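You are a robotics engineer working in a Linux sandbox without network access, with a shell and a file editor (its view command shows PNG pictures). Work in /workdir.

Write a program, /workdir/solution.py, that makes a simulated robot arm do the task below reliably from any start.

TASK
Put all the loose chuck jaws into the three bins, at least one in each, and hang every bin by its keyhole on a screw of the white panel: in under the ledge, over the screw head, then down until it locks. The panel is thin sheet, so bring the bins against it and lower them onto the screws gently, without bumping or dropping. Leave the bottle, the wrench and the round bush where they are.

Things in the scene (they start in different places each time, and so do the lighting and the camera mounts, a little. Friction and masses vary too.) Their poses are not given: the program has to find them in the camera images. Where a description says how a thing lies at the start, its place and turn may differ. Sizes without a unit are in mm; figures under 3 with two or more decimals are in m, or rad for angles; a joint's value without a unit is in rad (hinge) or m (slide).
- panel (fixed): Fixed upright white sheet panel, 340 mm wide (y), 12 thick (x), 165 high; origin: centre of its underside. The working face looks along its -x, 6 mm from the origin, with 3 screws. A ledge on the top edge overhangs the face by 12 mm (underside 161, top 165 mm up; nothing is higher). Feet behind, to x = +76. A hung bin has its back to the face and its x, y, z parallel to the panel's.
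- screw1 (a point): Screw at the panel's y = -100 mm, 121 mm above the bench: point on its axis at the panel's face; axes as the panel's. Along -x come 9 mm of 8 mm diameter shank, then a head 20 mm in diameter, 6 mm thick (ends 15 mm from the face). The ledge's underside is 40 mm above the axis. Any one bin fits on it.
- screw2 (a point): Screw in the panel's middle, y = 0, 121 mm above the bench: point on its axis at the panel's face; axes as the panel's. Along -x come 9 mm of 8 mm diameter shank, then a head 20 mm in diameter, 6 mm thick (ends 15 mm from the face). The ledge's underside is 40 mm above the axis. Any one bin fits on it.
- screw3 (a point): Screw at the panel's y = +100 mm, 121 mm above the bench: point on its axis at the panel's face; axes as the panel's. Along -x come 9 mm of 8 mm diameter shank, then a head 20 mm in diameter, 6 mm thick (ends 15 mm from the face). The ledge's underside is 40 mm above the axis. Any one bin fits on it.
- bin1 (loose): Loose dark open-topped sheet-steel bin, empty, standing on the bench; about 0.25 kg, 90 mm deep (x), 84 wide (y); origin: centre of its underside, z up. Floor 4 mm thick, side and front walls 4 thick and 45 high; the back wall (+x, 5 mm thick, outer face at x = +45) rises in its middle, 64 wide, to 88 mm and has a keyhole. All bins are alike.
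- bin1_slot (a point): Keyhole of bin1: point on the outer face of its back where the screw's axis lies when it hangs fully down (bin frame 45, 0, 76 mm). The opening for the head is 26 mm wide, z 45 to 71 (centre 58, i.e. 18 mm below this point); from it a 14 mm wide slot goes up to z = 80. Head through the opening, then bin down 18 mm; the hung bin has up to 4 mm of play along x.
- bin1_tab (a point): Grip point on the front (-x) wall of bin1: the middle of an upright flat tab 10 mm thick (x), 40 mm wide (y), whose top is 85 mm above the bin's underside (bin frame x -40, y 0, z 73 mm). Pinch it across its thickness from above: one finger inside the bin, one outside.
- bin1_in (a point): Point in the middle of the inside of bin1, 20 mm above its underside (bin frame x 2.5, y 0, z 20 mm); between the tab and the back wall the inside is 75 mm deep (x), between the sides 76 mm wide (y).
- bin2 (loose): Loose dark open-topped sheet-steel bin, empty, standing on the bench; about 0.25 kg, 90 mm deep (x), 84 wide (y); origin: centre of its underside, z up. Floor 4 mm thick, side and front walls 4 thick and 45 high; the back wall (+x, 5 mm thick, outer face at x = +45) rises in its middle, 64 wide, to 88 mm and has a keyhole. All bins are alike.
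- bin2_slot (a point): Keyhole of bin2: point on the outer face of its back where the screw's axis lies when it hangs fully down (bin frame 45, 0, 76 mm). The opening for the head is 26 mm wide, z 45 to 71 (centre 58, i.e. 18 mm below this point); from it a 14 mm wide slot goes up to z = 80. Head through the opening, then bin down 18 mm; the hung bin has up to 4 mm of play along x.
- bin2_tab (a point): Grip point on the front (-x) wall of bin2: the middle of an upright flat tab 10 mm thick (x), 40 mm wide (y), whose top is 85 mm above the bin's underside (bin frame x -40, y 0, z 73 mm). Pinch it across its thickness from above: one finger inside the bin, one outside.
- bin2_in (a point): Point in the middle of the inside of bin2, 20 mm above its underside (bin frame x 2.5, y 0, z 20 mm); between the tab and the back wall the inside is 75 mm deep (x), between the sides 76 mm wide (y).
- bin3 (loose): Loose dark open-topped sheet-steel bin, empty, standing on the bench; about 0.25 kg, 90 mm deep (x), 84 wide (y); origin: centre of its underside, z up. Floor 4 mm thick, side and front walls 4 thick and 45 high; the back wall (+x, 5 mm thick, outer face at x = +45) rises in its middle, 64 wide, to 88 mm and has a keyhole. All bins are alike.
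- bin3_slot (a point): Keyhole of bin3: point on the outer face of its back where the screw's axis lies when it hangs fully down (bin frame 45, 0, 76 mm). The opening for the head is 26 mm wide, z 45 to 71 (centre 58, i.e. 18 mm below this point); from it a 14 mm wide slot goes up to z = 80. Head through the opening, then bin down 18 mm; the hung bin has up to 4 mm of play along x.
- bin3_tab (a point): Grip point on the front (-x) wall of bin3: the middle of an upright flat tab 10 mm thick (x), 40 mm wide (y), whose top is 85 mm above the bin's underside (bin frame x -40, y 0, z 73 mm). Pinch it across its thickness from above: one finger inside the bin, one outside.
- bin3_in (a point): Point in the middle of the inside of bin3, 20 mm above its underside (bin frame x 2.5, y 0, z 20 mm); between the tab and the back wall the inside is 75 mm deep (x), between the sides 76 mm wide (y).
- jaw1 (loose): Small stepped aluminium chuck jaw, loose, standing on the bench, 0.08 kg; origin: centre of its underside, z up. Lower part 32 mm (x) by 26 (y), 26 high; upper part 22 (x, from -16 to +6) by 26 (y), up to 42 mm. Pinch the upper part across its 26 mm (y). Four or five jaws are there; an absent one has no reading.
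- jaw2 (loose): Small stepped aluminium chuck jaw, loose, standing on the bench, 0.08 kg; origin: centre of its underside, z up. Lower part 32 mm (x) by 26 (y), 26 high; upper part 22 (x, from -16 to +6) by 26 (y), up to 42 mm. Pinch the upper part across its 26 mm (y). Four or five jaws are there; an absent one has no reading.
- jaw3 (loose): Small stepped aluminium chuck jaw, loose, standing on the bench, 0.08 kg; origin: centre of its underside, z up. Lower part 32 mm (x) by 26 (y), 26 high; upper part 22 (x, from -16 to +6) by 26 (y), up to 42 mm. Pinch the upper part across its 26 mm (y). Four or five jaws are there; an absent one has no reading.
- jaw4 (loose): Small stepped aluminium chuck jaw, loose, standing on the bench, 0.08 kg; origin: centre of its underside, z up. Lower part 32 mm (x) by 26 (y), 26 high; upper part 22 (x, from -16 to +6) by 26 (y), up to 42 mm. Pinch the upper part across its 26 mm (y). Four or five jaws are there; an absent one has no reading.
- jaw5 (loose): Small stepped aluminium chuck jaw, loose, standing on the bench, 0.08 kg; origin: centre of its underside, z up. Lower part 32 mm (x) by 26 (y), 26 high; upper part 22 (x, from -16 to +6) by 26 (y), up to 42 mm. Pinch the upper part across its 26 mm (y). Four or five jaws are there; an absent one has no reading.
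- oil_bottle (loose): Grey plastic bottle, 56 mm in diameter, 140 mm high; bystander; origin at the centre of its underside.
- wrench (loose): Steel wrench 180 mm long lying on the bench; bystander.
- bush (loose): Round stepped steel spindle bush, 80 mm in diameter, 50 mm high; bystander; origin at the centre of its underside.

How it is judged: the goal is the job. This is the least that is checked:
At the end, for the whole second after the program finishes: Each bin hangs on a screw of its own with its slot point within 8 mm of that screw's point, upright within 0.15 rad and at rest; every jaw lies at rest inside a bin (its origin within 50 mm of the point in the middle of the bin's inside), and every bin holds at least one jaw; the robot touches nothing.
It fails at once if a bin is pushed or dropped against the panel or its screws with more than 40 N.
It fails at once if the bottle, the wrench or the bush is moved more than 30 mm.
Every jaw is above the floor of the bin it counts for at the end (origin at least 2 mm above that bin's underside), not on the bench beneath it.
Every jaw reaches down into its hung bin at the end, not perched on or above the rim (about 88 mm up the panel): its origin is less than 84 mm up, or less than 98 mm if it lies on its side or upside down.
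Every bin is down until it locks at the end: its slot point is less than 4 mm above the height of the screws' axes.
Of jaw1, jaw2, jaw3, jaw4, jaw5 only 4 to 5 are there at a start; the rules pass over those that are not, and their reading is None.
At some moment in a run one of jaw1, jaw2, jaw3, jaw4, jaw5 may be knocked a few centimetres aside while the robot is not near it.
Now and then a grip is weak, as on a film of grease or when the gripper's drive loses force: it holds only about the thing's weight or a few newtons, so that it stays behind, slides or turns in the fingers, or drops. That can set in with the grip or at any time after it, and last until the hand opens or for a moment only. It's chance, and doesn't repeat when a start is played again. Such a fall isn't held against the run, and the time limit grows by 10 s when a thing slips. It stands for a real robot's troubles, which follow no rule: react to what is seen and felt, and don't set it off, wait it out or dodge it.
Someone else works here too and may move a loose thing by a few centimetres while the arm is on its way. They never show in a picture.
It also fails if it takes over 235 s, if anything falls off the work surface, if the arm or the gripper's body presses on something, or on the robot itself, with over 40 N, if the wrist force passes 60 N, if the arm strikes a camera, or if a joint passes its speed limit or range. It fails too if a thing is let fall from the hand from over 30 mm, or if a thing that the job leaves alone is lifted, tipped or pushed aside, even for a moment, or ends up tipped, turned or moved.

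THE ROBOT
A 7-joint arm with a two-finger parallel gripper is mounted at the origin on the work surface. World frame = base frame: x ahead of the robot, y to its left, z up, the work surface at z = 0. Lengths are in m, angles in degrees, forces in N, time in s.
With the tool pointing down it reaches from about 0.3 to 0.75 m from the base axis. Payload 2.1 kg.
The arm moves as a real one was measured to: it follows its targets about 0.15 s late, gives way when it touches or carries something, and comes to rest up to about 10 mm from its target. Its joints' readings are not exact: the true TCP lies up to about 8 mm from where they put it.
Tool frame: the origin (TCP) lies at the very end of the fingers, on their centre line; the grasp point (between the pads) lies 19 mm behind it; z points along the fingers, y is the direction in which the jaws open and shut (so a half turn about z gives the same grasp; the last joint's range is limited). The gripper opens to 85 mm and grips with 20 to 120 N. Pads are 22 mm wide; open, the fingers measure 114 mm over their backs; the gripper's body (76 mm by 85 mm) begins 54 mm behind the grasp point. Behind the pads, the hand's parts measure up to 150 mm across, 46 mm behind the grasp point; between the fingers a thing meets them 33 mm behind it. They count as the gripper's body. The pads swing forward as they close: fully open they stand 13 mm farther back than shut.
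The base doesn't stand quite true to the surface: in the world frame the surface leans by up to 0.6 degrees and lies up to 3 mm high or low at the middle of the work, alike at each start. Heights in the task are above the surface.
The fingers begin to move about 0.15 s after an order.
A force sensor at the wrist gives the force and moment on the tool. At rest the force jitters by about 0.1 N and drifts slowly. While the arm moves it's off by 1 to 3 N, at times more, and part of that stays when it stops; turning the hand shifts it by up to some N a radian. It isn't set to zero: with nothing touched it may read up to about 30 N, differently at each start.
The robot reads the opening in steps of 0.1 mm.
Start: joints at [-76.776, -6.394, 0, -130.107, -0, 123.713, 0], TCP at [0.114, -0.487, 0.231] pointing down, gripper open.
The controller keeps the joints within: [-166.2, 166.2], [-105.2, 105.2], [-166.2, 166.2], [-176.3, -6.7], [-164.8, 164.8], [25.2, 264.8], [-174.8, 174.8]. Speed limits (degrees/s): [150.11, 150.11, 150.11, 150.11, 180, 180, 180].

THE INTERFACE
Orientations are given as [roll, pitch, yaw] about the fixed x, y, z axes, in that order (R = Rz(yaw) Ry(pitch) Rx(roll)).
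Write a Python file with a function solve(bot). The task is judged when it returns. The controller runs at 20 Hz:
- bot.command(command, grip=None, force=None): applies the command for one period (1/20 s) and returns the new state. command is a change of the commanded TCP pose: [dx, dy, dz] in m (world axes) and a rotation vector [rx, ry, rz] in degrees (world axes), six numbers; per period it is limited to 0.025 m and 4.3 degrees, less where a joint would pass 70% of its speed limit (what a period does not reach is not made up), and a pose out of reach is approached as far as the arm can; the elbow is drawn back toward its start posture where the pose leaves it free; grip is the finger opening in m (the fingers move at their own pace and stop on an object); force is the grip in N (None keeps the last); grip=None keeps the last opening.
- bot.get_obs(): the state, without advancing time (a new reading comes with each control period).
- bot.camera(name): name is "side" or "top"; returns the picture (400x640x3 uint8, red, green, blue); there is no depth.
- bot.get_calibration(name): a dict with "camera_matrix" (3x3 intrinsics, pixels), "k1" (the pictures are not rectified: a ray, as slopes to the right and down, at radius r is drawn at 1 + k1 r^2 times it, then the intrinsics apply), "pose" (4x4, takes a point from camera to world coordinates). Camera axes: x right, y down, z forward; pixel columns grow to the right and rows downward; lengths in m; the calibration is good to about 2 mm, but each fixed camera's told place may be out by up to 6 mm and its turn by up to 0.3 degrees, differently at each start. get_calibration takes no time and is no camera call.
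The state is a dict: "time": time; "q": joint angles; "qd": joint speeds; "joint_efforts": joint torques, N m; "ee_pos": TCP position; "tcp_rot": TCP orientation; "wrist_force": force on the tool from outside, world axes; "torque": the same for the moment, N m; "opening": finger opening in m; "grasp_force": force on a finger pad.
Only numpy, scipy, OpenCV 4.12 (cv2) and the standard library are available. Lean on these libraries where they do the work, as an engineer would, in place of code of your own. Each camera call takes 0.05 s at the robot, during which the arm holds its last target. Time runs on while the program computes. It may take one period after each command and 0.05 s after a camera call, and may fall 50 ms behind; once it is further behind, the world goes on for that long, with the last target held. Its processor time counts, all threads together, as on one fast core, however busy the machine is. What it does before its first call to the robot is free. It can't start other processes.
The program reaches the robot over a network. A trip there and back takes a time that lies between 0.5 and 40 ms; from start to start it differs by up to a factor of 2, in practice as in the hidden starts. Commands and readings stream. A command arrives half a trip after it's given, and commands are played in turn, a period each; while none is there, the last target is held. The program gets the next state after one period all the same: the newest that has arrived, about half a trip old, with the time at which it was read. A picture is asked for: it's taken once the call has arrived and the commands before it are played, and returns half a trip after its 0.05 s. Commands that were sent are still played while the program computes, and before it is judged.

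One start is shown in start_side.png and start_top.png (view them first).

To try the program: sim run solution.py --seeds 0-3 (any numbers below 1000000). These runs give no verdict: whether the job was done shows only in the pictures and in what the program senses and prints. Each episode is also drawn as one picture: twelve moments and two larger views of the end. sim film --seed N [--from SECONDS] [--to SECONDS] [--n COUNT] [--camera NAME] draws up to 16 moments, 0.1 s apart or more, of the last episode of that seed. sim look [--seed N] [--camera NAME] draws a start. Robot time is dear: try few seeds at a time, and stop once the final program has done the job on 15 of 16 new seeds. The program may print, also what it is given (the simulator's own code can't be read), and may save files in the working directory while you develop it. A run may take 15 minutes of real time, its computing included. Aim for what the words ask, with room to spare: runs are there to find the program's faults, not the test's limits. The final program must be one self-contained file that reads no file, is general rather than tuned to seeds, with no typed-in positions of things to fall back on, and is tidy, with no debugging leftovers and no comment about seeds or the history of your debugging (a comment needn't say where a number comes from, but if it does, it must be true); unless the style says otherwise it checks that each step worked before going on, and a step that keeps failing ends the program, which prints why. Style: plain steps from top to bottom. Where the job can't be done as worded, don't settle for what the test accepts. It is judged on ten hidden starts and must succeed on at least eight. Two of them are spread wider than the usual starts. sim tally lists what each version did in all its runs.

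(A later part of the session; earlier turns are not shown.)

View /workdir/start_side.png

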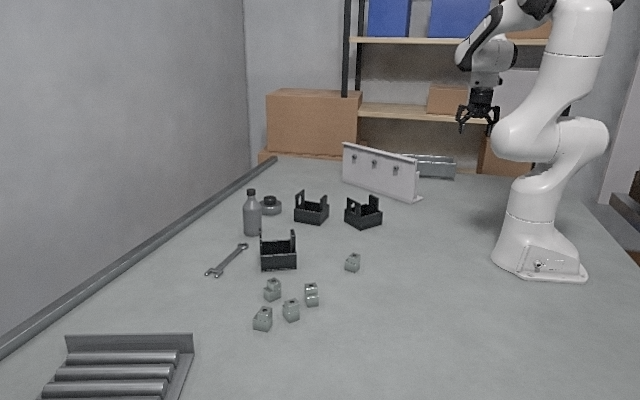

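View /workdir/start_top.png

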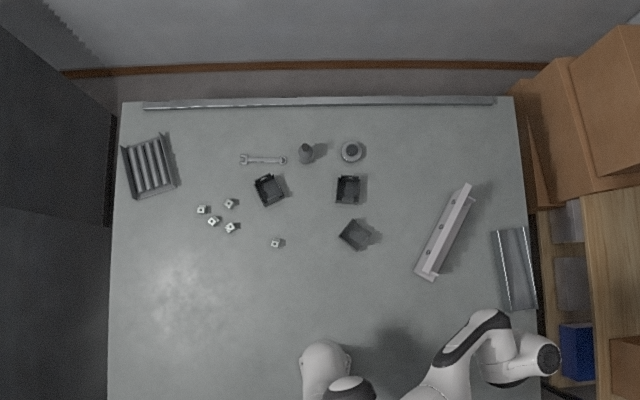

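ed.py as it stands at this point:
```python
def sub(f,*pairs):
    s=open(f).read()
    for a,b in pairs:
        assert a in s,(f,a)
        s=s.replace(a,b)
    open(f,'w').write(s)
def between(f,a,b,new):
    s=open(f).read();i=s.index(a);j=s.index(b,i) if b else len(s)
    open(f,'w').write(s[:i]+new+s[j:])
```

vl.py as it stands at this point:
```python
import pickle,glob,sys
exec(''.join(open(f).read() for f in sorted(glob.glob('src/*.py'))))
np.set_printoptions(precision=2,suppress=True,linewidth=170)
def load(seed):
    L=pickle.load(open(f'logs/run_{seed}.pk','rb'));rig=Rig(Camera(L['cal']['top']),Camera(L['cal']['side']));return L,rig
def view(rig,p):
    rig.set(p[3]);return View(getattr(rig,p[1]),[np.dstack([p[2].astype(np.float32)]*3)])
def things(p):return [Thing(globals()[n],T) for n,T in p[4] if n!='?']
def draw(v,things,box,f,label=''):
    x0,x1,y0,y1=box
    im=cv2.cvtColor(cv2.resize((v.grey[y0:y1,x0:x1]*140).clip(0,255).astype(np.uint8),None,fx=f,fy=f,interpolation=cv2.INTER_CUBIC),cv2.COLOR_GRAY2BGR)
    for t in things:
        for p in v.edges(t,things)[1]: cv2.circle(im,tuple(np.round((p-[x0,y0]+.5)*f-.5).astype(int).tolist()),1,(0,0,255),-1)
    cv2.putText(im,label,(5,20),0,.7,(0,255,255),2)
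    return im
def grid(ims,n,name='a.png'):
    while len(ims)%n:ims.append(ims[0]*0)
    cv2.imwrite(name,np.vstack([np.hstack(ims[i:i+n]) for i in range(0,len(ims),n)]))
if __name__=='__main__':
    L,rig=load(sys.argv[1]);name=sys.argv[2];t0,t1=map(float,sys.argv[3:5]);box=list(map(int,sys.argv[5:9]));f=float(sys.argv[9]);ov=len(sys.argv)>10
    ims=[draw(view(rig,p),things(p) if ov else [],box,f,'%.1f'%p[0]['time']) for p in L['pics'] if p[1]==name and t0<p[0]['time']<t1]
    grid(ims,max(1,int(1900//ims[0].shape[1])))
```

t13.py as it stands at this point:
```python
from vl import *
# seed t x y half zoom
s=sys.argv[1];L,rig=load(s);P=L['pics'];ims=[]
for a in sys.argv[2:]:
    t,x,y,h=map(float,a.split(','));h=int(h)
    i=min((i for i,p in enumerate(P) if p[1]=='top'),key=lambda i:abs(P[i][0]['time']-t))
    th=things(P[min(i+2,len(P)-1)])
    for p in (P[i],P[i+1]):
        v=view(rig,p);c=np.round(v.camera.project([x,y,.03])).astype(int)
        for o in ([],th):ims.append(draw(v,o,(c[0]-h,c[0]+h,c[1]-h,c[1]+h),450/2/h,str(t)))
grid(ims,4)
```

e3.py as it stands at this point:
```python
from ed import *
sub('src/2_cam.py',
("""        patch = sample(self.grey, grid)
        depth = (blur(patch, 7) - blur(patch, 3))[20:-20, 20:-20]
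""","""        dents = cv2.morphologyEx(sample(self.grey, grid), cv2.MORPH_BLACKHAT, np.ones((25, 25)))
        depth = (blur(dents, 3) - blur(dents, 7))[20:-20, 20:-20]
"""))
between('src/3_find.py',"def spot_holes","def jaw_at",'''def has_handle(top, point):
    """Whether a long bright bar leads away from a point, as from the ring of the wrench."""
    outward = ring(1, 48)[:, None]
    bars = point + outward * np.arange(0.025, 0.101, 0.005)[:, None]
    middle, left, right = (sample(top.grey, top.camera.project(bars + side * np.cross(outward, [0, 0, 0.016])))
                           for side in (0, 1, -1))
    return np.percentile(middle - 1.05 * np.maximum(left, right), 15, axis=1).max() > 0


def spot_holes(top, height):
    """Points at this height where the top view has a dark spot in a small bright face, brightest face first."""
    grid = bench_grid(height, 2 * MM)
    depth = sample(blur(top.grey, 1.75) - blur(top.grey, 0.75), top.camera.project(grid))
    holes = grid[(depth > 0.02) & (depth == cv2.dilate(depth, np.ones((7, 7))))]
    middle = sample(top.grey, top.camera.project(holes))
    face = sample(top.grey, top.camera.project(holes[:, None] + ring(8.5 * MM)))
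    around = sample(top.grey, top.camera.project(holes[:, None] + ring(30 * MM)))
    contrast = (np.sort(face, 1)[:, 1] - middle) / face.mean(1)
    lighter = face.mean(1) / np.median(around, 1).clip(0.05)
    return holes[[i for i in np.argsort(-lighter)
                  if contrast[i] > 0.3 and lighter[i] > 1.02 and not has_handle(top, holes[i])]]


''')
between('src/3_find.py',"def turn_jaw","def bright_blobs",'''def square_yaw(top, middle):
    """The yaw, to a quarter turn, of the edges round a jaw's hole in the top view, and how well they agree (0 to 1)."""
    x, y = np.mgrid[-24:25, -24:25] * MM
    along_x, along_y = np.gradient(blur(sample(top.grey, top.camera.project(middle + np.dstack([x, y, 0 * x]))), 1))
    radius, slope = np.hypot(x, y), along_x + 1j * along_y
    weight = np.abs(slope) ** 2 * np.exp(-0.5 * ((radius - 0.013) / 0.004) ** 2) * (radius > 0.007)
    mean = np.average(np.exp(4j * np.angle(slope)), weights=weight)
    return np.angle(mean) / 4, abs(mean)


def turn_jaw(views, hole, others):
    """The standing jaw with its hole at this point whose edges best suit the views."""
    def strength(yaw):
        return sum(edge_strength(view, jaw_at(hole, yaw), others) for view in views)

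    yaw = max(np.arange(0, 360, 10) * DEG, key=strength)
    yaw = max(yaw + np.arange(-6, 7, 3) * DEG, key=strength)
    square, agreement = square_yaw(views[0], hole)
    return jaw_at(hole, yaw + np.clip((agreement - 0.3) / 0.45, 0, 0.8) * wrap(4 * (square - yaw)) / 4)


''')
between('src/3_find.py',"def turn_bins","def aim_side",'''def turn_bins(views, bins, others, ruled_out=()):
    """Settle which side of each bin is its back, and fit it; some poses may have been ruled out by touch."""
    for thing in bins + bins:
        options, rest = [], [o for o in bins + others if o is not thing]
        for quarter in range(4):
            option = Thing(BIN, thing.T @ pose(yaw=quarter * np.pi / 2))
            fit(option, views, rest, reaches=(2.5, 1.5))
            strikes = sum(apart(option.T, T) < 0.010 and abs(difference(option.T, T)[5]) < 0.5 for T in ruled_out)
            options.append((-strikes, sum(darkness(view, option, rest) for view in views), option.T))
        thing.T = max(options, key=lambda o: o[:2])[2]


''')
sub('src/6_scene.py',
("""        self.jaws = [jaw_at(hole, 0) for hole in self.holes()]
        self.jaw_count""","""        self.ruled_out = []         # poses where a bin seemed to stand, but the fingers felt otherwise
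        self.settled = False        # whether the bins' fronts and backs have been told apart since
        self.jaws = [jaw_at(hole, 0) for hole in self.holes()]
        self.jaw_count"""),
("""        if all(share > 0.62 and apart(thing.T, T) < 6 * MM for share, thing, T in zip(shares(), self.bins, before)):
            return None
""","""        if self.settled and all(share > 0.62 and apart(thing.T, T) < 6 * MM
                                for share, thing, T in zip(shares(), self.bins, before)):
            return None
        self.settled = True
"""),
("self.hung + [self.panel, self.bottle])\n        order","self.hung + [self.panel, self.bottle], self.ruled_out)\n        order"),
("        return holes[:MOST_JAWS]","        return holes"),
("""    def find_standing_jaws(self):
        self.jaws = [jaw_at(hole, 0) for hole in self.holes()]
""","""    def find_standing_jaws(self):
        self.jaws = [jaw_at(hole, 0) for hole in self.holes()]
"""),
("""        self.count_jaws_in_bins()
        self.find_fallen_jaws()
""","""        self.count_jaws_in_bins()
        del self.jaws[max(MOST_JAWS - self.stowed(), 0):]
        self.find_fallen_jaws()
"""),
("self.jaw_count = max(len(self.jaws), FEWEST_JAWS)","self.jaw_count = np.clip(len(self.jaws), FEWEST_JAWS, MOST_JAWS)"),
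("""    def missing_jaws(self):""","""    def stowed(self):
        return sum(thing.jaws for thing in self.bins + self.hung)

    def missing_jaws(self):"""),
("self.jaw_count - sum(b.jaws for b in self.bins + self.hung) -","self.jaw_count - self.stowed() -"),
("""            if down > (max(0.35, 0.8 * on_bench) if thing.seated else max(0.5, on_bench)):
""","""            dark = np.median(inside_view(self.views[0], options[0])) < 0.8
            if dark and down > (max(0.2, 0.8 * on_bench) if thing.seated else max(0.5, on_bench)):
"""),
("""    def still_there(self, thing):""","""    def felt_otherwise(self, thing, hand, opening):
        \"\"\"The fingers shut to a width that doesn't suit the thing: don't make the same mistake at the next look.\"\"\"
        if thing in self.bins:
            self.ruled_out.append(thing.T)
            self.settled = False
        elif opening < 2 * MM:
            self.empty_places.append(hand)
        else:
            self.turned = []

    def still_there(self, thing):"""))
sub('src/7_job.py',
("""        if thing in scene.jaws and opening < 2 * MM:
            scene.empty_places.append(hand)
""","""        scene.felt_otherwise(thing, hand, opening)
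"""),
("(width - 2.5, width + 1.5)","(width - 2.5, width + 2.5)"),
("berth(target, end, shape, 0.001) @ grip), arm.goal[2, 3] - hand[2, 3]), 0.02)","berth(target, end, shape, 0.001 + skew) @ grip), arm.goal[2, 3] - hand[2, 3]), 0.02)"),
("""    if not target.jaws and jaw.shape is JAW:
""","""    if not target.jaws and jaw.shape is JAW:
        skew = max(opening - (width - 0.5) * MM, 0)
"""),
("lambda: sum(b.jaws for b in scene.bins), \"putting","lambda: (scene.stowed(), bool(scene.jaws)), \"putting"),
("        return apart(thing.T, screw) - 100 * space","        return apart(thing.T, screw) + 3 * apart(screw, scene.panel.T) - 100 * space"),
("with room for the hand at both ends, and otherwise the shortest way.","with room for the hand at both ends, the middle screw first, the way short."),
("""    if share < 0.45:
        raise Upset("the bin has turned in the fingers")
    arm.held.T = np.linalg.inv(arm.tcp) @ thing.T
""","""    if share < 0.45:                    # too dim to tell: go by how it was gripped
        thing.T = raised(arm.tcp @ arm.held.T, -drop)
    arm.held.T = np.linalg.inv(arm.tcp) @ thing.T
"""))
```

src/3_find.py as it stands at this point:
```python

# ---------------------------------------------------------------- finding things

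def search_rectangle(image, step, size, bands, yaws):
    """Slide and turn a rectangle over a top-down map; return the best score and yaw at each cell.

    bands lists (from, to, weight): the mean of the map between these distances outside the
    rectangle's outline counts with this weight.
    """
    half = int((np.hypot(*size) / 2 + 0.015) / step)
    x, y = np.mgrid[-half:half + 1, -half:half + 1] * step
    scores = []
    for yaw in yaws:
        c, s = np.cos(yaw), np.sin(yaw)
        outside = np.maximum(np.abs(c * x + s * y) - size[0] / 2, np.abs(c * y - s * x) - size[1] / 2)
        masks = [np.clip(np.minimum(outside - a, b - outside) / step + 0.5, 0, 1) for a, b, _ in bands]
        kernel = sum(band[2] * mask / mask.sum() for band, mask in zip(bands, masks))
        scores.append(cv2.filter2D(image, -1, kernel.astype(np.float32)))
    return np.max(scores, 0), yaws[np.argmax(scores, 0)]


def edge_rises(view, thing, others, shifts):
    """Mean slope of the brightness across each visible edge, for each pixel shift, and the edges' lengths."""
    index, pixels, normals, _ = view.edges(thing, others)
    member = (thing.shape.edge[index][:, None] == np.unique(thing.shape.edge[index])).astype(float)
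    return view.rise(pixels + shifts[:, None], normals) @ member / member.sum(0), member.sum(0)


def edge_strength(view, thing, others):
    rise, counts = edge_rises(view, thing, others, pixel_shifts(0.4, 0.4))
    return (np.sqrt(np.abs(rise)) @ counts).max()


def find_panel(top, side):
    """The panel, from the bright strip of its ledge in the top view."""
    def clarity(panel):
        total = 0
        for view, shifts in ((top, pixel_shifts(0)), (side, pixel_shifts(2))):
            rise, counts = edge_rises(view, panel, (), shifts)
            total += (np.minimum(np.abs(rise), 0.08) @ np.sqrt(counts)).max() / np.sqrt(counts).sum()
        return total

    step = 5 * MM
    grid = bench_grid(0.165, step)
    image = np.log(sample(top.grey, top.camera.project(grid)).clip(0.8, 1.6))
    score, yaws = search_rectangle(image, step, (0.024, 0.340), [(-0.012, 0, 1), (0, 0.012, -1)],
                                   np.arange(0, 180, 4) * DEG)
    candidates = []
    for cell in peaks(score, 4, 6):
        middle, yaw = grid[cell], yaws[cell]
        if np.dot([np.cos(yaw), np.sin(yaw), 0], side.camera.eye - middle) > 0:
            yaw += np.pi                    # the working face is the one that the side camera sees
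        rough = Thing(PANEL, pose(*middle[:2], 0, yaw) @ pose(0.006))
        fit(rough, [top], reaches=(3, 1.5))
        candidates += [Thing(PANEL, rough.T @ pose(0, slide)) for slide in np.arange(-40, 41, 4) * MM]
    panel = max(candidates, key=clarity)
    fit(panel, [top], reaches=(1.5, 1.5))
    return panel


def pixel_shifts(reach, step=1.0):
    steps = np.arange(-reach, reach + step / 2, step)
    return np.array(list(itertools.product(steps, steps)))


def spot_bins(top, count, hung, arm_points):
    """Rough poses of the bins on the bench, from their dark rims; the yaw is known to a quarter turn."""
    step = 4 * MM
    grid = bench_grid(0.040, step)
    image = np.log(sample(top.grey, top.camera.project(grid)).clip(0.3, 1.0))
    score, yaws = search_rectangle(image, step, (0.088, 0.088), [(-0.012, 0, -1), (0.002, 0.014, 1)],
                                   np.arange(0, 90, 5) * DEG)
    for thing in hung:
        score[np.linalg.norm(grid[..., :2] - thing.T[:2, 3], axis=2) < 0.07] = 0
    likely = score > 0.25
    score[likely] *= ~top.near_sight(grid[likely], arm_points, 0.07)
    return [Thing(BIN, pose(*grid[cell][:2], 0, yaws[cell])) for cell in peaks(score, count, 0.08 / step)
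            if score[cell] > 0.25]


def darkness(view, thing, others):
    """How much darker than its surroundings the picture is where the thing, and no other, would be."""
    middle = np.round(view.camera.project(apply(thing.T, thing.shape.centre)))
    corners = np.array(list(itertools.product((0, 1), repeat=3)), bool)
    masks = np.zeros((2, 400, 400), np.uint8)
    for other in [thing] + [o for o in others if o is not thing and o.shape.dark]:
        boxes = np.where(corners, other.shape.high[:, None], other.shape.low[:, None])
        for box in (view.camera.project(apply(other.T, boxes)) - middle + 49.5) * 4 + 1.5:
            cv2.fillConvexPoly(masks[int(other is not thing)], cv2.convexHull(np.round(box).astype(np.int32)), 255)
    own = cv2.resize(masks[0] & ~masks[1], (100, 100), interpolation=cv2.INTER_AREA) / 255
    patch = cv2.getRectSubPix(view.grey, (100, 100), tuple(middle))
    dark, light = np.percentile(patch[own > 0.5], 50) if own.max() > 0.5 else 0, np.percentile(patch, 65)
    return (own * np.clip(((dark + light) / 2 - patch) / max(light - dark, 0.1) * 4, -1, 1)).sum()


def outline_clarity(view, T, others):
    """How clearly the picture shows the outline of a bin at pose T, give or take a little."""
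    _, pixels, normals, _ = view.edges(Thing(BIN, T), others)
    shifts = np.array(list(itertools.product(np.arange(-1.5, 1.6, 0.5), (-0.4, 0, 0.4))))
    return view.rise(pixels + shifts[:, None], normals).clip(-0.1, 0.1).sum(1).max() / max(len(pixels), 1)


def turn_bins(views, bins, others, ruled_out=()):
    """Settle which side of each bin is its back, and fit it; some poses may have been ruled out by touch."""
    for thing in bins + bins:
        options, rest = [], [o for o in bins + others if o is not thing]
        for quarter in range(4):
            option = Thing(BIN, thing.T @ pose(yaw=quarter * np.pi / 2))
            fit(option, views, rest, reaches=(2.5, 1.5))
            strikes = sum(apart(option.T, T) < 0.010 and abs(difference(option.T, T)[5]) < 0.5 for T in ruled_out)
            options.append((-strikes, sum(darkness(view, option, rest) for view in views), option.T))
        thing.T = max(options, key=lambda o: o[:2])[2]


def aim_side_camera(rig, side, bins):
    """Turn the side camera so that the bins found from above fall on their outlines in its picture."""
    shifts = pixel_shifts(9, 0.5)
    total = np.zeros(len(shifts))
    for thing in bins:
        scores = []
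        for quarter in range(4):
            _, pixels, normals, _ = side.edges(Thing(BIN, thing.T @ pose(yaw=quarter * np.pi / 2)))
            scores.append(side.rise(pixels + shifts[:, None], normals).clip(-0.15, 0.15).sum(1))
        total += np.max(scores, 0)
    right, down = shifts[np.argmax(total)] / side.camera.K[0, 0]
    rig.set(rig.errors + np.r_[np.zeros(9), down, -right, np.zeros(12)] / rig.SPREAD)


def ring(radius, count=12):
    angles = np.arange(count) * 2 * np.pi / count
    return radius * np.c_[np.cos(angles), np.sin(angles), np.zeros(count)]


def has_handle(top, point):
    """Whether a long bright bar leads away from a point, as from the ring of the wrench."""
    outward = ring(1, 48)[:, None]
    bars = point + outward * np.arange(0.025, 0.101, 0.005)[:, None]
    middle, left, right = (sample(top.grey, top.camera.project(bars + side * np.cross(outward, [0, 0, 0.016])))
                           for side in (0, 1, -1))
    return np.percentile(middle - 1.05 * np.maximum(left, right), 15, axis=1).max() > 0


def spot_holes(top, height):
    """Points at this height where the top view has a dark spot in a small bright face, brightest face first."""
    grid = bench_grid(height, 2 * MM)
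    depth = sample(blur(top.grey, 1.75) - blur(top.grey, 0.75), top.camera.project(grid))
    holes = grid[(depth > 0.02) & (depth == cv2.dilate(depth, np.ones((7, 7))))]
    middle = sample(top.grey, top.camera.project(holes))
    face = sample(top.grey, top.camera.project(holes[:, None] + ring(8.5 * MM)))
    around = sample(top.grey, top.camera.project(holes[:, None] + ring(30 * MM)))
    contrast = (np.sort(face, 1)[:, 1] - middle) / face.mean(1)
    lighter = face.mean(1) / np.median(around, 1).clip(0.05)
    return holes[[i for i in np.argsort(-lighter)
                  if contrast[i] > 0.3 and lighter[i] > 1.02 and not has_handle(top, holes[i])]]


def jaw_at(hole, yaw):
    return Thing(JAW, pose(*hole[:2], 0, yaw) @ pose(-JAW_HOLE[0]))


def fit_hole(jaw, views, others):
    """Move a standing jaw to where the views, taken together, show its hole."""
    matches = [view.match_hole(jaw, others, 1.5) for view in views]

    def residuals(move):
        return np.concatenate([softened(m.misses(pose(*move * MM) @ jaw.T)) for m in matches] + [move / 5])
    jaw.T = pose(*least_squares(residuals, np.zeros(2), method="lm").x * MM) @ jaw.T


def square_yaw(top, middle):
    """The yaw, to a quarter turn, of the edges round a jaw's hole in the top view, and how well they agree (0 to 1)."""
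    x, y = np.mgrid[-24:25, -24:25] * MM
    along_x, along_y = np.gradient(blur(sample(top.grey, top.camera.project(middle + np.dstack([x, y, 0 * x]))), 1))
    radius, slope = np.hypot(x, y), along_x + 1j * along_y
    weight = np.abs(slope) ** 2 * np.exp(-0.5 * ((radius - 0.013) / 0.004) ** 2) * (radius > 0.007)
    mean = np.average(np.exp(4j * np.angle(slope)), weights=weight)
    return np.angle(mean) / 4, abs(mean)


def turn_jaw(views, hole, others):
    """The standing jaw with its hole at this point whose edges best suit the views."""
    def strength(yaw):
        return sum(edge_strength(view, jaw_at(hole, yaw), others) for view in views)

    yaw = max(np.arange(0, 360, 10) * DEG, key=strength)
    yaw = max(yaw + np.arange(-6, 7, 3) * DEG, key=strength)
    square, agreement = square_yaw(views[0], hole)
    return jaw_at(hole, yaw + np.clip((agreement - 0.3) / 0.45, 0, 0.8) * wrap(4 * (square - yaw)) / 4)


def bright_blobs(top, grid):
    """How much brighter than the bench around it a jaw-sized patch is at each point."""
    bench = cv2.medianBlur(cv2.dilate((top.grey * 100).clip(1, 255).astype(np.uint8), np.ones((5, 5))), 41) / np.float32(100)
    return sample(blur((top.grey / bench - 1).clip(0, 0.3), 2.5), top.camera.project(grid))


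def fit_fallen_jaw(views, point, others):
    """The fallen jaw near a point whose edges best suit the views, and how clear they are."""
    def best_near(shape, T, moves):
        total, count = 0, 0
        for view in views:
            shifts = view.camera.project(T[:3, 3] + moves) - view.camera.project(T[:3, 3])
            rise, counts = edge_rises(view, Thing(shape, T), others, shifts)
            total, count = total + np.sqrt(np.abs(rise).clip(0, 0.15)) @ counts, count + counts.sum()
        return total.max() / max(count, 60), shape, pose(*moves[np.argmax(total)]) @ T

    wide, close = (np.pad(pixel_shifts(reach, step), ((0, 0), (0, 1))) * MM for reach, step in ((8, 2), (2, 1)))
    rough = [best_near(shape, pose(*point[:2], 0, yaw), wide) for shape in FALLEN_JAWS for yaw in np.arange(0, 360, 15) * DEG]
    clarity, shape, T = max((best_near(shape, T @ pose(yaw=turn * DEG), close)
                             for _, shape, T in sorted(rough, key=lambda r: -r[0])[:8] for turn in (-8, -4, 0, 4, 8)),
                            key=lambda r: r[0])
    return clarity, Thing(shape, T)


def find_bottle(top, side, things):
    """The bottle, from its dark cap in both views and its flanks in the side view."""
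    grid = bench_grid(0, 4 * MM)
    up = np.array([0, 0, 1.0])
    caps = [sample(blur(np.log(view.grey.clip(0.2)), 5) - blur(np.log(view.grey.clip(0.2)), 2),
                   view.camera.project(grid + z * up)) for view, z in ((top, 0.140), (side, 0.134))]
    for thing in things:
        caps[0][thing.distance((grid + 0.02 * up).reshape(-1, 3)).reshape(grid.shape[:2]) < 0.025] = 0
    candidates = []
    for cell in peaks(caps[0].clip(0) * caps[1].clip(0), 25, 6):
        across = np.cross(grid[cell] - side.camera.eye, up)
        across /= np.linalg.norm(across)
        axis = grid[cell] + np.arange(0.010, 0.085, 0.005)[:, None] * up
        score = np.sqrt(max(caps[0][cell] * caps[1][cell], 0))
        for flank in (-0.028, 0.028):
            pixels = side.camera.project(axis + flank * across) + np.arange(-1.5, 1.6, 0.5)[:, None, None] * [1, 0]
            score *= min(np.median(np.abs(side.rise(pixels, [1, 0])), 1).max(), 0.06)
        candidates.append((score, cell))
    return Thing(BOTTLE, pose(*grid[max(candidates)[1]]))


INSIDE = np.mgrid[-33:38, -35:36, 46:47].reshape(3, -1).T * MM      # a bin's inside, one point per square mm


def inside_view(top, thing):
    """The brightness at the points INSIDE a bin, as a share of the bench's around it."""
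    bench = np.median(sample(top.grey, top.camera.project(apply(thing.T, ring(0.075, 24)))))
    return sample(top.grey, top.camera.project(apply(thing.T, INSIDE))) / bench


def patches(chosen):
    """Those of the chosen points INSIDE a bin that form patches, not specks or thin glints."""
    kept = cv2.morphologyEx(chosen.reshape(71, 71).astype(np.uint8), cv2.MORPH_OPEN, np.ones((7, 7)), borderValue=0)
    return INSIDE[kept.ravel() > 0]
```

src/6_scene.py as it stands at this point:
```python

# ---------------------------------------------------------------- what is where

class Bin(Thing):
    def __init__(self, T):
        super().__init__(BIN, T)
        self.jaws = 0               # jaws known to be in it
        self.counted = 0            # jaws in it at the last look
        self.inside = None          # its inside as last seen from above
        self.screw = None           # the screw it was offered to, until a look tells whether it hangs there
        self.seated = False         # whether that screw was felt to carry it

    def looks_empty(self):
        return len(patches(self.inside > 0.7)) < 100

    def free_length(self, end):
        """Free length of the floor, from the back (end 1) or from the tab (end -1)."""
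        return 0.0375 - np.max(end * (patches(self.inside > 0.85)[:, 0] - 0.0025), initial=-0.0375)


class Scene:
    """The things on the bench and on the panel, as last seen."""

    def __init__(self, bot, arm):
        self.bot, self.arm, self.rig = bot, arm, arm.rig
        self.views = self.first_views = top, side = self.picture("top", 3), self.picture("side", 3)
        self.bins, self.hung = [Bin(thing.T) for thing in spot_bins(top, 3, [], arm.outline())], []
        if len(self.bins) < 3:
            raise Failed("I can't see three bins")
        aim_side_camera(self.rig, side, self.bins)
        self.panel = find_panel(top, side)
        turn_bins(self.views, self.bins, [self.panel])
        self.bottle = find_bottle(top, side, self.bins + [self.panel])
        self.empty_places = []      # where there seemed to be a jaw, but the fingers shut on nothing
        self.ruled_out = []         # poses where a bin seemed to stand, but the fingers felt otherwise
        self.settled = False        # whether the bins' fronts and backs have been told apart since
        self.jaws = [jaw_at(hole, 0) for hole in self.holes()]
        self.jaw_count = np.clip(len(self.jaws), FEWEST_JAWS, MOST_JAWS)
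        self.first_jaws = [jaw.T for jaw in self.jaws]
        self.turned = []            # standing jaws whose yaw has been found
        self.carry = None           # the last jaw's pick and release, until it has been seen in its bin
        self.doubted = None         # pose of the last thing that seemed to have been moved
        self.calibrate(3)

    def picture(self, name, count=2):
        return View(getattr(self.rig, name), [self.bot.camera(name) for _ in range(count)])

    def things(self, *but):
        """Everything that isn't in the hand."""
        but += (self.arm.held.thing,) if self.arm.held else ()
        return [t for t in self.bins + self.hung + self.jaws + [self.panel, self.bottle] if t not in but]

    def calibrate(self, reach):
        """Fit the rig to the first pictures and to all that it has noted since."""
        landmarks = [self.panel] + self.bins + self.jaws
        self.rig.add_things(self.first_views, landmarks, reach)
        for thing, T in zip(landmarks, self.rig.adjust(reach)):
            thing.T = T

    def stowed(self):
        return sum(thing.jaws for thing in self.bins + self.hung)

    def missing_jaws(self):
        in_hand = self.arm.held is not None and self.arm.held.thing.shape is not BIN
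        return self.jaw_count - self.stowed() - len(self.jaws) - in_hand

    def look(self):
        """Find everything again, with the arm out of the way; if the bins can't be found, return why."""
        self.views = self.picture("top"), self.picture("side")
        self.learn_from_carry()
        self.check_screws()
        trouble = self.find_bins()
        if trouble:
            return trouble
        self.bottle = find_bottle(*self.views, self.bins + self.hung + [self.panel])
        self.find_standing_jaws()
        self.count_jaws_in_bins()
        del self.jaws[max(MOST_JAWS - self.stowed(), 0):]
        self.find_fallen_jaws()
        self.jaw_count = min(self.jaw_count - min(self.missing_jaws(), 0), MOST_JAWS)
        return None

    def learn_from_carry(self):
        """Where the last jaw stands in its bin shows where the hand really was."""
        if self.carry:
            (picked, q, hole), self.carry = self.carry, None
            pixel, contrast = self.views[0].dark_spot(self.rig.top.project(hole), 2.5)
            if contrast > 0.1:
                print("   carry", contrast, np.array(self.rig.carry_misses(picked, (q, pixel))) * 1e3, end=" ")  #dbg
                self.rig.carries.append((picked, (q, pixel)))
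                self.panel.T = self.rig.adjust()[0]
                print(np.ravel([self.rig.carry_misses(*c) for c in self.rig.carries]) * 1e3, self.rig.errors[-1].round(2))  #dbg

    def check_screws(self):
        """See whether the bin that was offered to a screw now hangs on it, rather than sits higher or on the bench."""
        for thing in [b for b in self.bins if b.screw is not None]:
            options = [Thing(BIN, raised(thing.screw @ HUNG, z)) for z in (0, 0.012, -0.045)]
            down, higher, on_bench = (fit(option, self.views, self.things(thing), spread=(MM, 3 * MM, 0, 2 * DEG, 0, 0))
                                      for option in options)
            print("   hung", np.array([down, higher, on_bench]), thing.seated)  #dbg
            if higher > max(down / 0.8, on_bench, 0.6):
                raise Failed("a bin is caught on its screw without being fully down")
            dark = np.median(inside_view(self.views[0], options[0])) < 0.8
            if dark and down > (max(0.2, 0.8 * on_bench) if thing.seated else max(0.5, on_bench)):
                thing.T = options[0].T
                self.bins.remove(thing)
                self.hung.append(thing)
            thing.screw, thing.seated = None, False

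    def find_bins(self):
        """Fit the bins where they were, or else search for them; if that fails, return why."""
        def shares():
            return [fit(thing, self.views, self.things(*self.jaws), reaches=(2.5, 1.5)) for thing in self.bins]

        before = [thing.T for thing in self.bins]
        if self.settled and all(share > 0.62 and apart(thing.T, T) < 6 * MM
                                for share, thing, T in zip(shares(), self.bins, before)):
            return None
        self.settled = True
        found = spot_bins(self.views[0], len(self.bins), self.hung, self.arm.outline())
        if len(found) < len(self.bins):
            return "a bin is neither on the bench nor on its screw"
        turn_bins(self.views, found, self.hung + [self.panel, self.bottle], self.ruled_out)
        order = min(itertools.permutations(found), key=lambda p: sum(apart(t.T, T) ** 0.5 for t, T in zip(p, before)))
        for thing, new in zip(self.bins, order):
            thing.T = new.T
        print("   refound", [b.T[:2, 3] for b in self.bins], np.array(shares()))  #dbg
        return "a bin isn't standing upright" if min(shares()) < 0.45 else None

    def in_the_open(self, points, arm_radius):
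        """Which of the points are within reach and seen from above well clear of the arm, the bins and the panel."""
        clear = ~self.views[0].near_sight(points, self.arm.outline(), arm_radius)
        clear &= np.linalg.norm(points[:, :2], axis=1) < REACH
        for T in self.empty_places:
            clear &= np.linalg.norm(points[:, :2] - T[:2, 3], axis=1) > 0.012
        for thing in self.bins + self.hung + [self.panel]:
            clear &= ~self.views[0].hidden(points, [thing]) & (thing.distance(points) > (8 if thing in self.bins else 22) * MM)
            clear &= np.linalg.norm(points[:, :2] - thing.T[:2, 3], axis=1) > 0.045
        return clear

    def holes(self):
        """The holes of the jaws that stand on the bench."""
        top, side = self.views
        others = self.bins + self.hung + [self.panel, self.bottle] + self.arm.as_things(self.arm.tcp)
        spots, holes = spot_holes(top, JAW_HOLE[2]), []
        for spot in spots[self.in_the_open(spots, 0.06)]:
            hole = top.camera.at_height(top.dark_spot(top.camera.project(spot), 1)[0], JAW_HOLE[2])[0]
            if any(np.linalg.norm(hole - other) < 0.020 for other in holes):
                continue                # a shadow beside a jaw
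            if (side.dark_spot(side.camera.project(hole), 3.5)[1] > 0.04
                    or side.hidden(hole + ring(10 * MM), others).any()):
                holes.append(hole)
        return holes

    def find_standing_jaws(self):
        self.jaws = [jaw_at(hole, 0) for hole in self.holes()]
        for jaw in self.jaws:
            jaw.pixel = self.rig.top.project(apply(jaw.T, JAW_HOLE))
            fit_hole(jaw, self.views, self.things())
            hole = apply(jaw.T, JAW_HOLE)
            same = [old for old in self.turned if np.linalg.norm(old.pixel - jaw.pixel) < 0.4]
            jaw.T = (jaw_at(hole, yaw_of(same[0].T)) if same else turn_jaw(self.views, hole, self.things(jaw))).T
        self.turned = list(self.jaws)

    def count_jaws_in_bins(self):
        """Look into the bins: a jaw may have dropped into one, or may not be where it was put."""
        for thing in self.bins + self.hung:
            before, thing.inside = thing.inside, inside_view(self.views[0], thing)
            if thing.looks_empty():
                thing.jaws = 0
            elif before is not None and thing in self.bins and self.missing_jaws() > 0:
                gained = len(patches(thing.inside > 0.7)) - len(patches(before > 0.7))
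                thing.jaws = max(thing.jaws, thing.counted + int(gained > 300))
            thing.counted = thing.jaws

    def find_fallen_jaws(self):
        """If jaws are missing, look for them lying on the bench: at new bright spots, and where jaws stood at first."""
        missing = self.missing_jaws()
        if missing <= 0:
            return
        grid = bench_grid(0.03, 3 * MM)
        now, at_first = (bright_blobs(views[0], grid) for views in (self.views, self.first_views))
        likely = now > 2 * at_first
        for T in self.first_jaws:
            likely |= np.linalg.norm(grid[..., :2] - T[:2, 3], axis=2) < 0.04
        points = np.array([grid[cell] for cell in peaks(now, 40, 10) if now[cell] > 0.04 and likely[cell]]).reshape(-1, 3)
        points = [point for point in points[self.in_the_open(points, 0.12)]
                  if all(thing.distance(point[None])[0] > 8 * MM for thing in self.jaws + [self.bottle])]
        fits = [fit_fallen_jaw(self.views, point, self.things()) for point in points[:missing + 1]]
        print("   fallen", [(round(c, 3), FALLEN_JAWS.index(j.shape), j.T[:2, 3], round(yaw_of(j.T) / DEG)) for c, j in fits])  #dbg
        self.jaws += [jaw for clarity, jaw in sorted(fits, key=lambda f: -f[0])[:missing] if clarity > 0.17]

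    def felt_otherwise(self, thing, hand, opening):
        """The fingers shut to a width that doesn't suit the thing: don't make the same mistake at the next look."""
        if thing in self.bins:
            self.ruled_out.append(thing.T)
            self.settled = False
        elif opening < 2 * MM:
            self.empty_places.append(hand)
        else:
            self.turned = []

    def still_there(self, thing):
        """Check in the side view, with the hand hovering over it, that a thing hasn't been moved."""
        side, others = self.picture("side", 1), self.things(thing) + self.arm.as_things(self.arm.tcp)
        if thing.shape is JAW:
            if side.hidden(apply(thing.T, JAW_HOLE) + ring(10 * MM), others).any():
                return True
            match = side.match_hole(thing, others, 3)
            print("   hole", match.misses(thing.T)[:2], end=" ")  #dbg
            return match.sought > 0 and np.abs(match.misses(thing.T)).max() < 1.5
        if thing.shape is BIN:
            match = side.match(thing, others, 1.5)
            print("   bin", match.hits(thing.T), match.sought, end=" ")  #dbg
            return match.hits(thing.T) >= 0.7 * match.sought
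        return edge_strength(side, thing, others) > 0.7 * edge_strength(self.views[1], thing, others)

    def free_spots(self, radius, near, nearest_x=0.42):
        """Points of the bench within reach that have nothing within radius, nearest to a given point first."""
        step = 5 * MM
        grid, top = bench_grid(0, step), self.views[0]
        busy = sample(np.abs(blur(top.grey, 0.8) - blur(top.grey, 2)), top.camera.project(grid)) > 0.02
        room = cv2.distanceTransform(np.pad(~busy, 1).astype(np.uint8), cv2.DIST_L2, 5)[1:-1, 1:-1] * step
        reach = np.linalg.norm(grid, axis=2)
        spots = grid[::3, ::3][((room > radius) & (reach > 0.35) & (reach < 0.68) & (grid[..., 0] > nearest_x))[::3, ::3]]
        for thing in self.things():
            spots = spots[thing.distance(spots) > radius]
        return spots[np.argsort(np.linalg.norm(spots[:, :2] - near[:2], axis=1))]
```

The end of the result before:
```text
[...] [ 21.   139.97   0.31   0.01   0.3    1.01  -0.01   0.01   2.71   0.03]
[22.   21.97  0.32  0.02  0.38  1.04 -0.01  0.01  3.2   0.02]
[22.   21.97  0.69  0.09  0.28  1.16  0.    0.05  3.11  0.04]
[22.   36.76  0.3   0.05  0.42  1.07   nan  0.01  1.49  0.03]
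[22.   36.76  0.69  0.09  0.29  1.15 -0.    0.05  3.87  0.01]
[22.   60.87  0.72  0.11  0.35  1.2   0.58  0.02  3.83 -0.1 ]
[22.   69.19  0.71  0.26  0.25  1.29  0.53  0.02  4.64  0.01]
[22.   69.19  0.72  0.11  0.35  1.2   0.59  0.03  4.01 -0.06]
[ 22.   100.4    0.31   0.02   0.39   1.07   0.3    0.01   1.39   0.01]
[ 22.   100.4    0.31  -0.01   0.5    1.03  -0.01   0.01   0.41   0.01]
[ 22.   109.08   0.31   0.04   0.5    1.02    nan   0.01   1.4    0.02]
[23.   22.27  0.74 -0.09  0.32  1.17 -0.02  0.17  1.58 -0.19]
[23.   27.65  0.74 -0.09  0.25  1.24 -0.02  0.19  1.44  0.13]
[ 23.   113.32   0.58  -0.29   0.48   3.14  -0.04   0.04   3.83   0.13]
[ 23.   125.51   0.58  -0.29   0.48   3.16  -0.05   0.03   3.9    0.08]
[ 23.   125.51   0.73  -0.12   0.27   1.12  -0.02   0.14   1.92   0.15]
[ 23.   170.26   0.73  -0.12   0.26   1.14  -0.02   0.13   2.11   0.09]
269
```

```bash
cd /workdir; export OMP_NUM_THREADS=1; cat > e4.py <<'E'
from ed import *
sub('src/3_find.py',("contrast[i] > 0.3 and","contrast[i] > 0.32 and"),
("def jaw_at(",'''def shows_hole(side, hole, reach):
    """Whether the side view, too, has a dark spot with a lighter face all round it near this point."""
    expected = side.camera.project(hole)
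    pixel, _ = side.dark_spot(expected, reach)
    face = sample(side.grey, side.camera.project(hole + ring(9 * MM)) - expected + pixel)
    return np.sort(face)[2] - sample(side.grey, pixel[None])[0] > 0.25 * face.mean()


def jaw_at('''))
sub('src/6_scene.py',
("""            if (side.dark_spot(side.camera.project(hole), 3.5)[1] > 0.04
                    or side.hidden(hole + ring(10 * MM), others).any()):
""","""            if (side.hidden(hole + ring(10 * MM), others).any()
                    or any(shows_hole(side, hole, reach) for reach in (1.5, 4.5))):
"""))
E
python e4.py; cat > t17.py <<'E'
from vl import *
import time
# replay all looks through the real Scene code
class Bot:pass
for s in sys.argv[1:]:
    L,rig=load(s);P=L['pics'];it=[0]
    arm=Arm.__new__(Arm);arm.state=P[0][0];arm.rig=rig;arm.held=None;arm.spread=85
    def picture(self,name,count=2):
        p=P[it[0]];it[0]+=1;return View(getattr(rig,p[1]),[np.dstack([p[2].astype(np.float32)]*3)])
    Scene.picture=picture
    sc=Scene(None,arm)
    print(s,'first',len(sc.jaws),[round(yaw_of(b.T)/DEG) for b in sc.bins],end=' | ')
    for i,p in enumerate(P):
        if p[1]=='top' and i>0:
            rig.set(p[3]);it[0]=i;arm.state=p[0];arm.spread=30
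            th=things(P[min(i+2,len(P)-1)]);sc.panel=[t for t in th if t.shape is PANEL][0]
            if sc.settled:
                sc.views=sc.picture('top'),sc.picture('side');sc.bins=[t for t in th if t.shape is BIN and t.T[2,3]<.02];sc.hung=[t for t in th if t.shape is BIN and t.T[2,3]>.02]
                print(len(sc.holes()),end=' ')
            else:
                t0=time.time();import io,contextlib
                with contextlib.redirect_stdout(io.StringIO()):sc.look()
                print(len(sc.jaws),[round(yaw_of(b.T)/DEG) for b in sc.bins],round(time.time()-t0,1),end=' | ')
    print()
E
python t17.py 0 2 3 5 6 7 8 9 20 21 22 23
```

```text
0 first 4 [135, -44, -119] | 4 [135, -44, -119] 1.7 | 3 2 1 0 0 0 0 1 
2 first 4 [-113, 150, -32] | 4 [-114, 149, -33] 1.6 | 4 3 2 1 0 0 0 0 1 
3 first 5 [-68, -179, 67] | 5 [-68, -178, 67] 1.6 | 4 3 2 1 1 0 0 0 0 0 
5 first 4 [-56, 72, -149] | 4 [-56, 72, -150] 1.8 | 3 2 1 0 0 0 0 0 
6 first 4 [-121, 54, -86] | 4 [-121, 54, -86] 1.6 | 3 2 1 0 0 0 0 0 
7 first 5 [-67, -83, 83] | 5 [-67, -82, 83] 1.8 | 4 3 2 1 0 0 0 0 
8 first 5 [85, 159, -155] | 5 [84, 158, -155] 1.6 | 4 3 2 2 1 1 1 1 0 0 0 
9 first 5 [60, -130, -18] | 5 [59, -130, -18] 1.7 | 4 4 3 2 1 1 
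20 first 4 [59, -40, 117] | 4 [60, -40, 117] 1.7 | 3 2 1 0 0 0 0 
21 first 4 [81, 26, -51] | 5 [81, -154, -51] 1.7 | 4 3 2 1 0 0 0 0 0 0 0 
22 first 5 [35, 47, 107] | 5 [35, 47, 107] 1.8 | 4 3 3 3 2 1 1 0 0 0 
23 first 4 [118, -44, -165] | 4 [118, -44, -165] 1.6 | 4 3 2 2 1 0 0 0 0 0 0 0 0 0
```

```bash
cd /workdir; export OMP_NUM_THREADS=1; cat > t18.py <<'E'
from vl import *
def rep(sc):
    top,side=sc.views
    spots=spot_holes(top,JAW_HOLE[2]);o=sc.in_the_open(spots,.06)
    for s_,k in zip(spots,o):
        if k:
            h=top.camera.at_height(top.dark_spot(top.camera.project(s_),1)[0],JAW_HOLE[2])[0]
            out=[]
            for r in (1.5,4.5):
                e=side.camera.project(h);p,_=side.dark_spot(e,r);f=sample(side.grey,side.camera.project(h+ring(9*MM))-e+p)
                out+=[(p-e),round(float((np.sort(f)[2]-sample(side.grey,p[None])[0])/f.mean()),2)]
            print('  ',h[:2],*out)
Scene.calibrate=lambda self,r:rep(self)
for s in sys.argv[1:]:
    L,rig=load(s);P=L['pics'];it=[0]
    arm=Arm.__new__(Arm);arm.state=P[0][0];arm.rig=rig;arm.held=None;arm.spread=85
    def picture(self,name,count=2):
        p=P[it[0]];it[0]+=1;return View(getattr(rig,p[1]),[np.dstack([p[2].astype(np.float32)]*3)])
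    Scene.picture=picture;print(s)
    sc=Scene(None,arm)
E
python t18.py 21 9 8; python t13.py 21 0,.39,.42,15 23,.39,.42,15
```

View /workdir/a.png

```text
21
   [0.54 0.29] [ 1.19 -1.21] 0.2 [-2.63  2.09] 0.15
   [0.5  0.23] [ 1.29 -1.28] 0.32 [ 2.37 -1.3 ] 0.44
   [0.37 0.28] [ 0.94 -1.34] 0.63 [ 1.34 -1.74] 0.73
   [0.52 0.44] [ 1.47 -1.42] 0.05 [ 3.78 -1.85] 0.68
   [0.4  0.43] [-1.43  1.41] -0.05 [ 3.3  -2.49] 0.82
9
   [0.46 0.33] [ 0.16 -0.11] 0.65 [ 0.17 -0.11] 0.65
   [0.48 0.26] [-0.29 -0.32] 0.49 [-0.29 -0.35] 0.49
   [0.58 0.4 ] [0.37 0.36] 0.64 [0.44 0.35] 0.63
   [0.53 0.15] [-0.72 -0.31] 0.27 [-0.76 -0.32] 0.28
   [0.64 0.32] [-0.07  0.15] 0.48 [-0.08  0.15] 0.48
8
   [0.36 0.42] [ 0.23 -0.98] 0.76 [ 0.22 -1.05] 0.76
   [0.5  0.17] [-0.46 -0.07] 0.37 [-0.46 -0.06] 0.37
   [0.41 0.33] [-0.13 -0.49] 0.76 [-0.11 -0.49] 0.76
   [0.67 0.26] [-0.38  0.43] 0.69 [-0.38  0.46] 0.68
   [0.62 0.32] [-0.13  0.16] 0.55 [-0.13  0.17] 0.55
```

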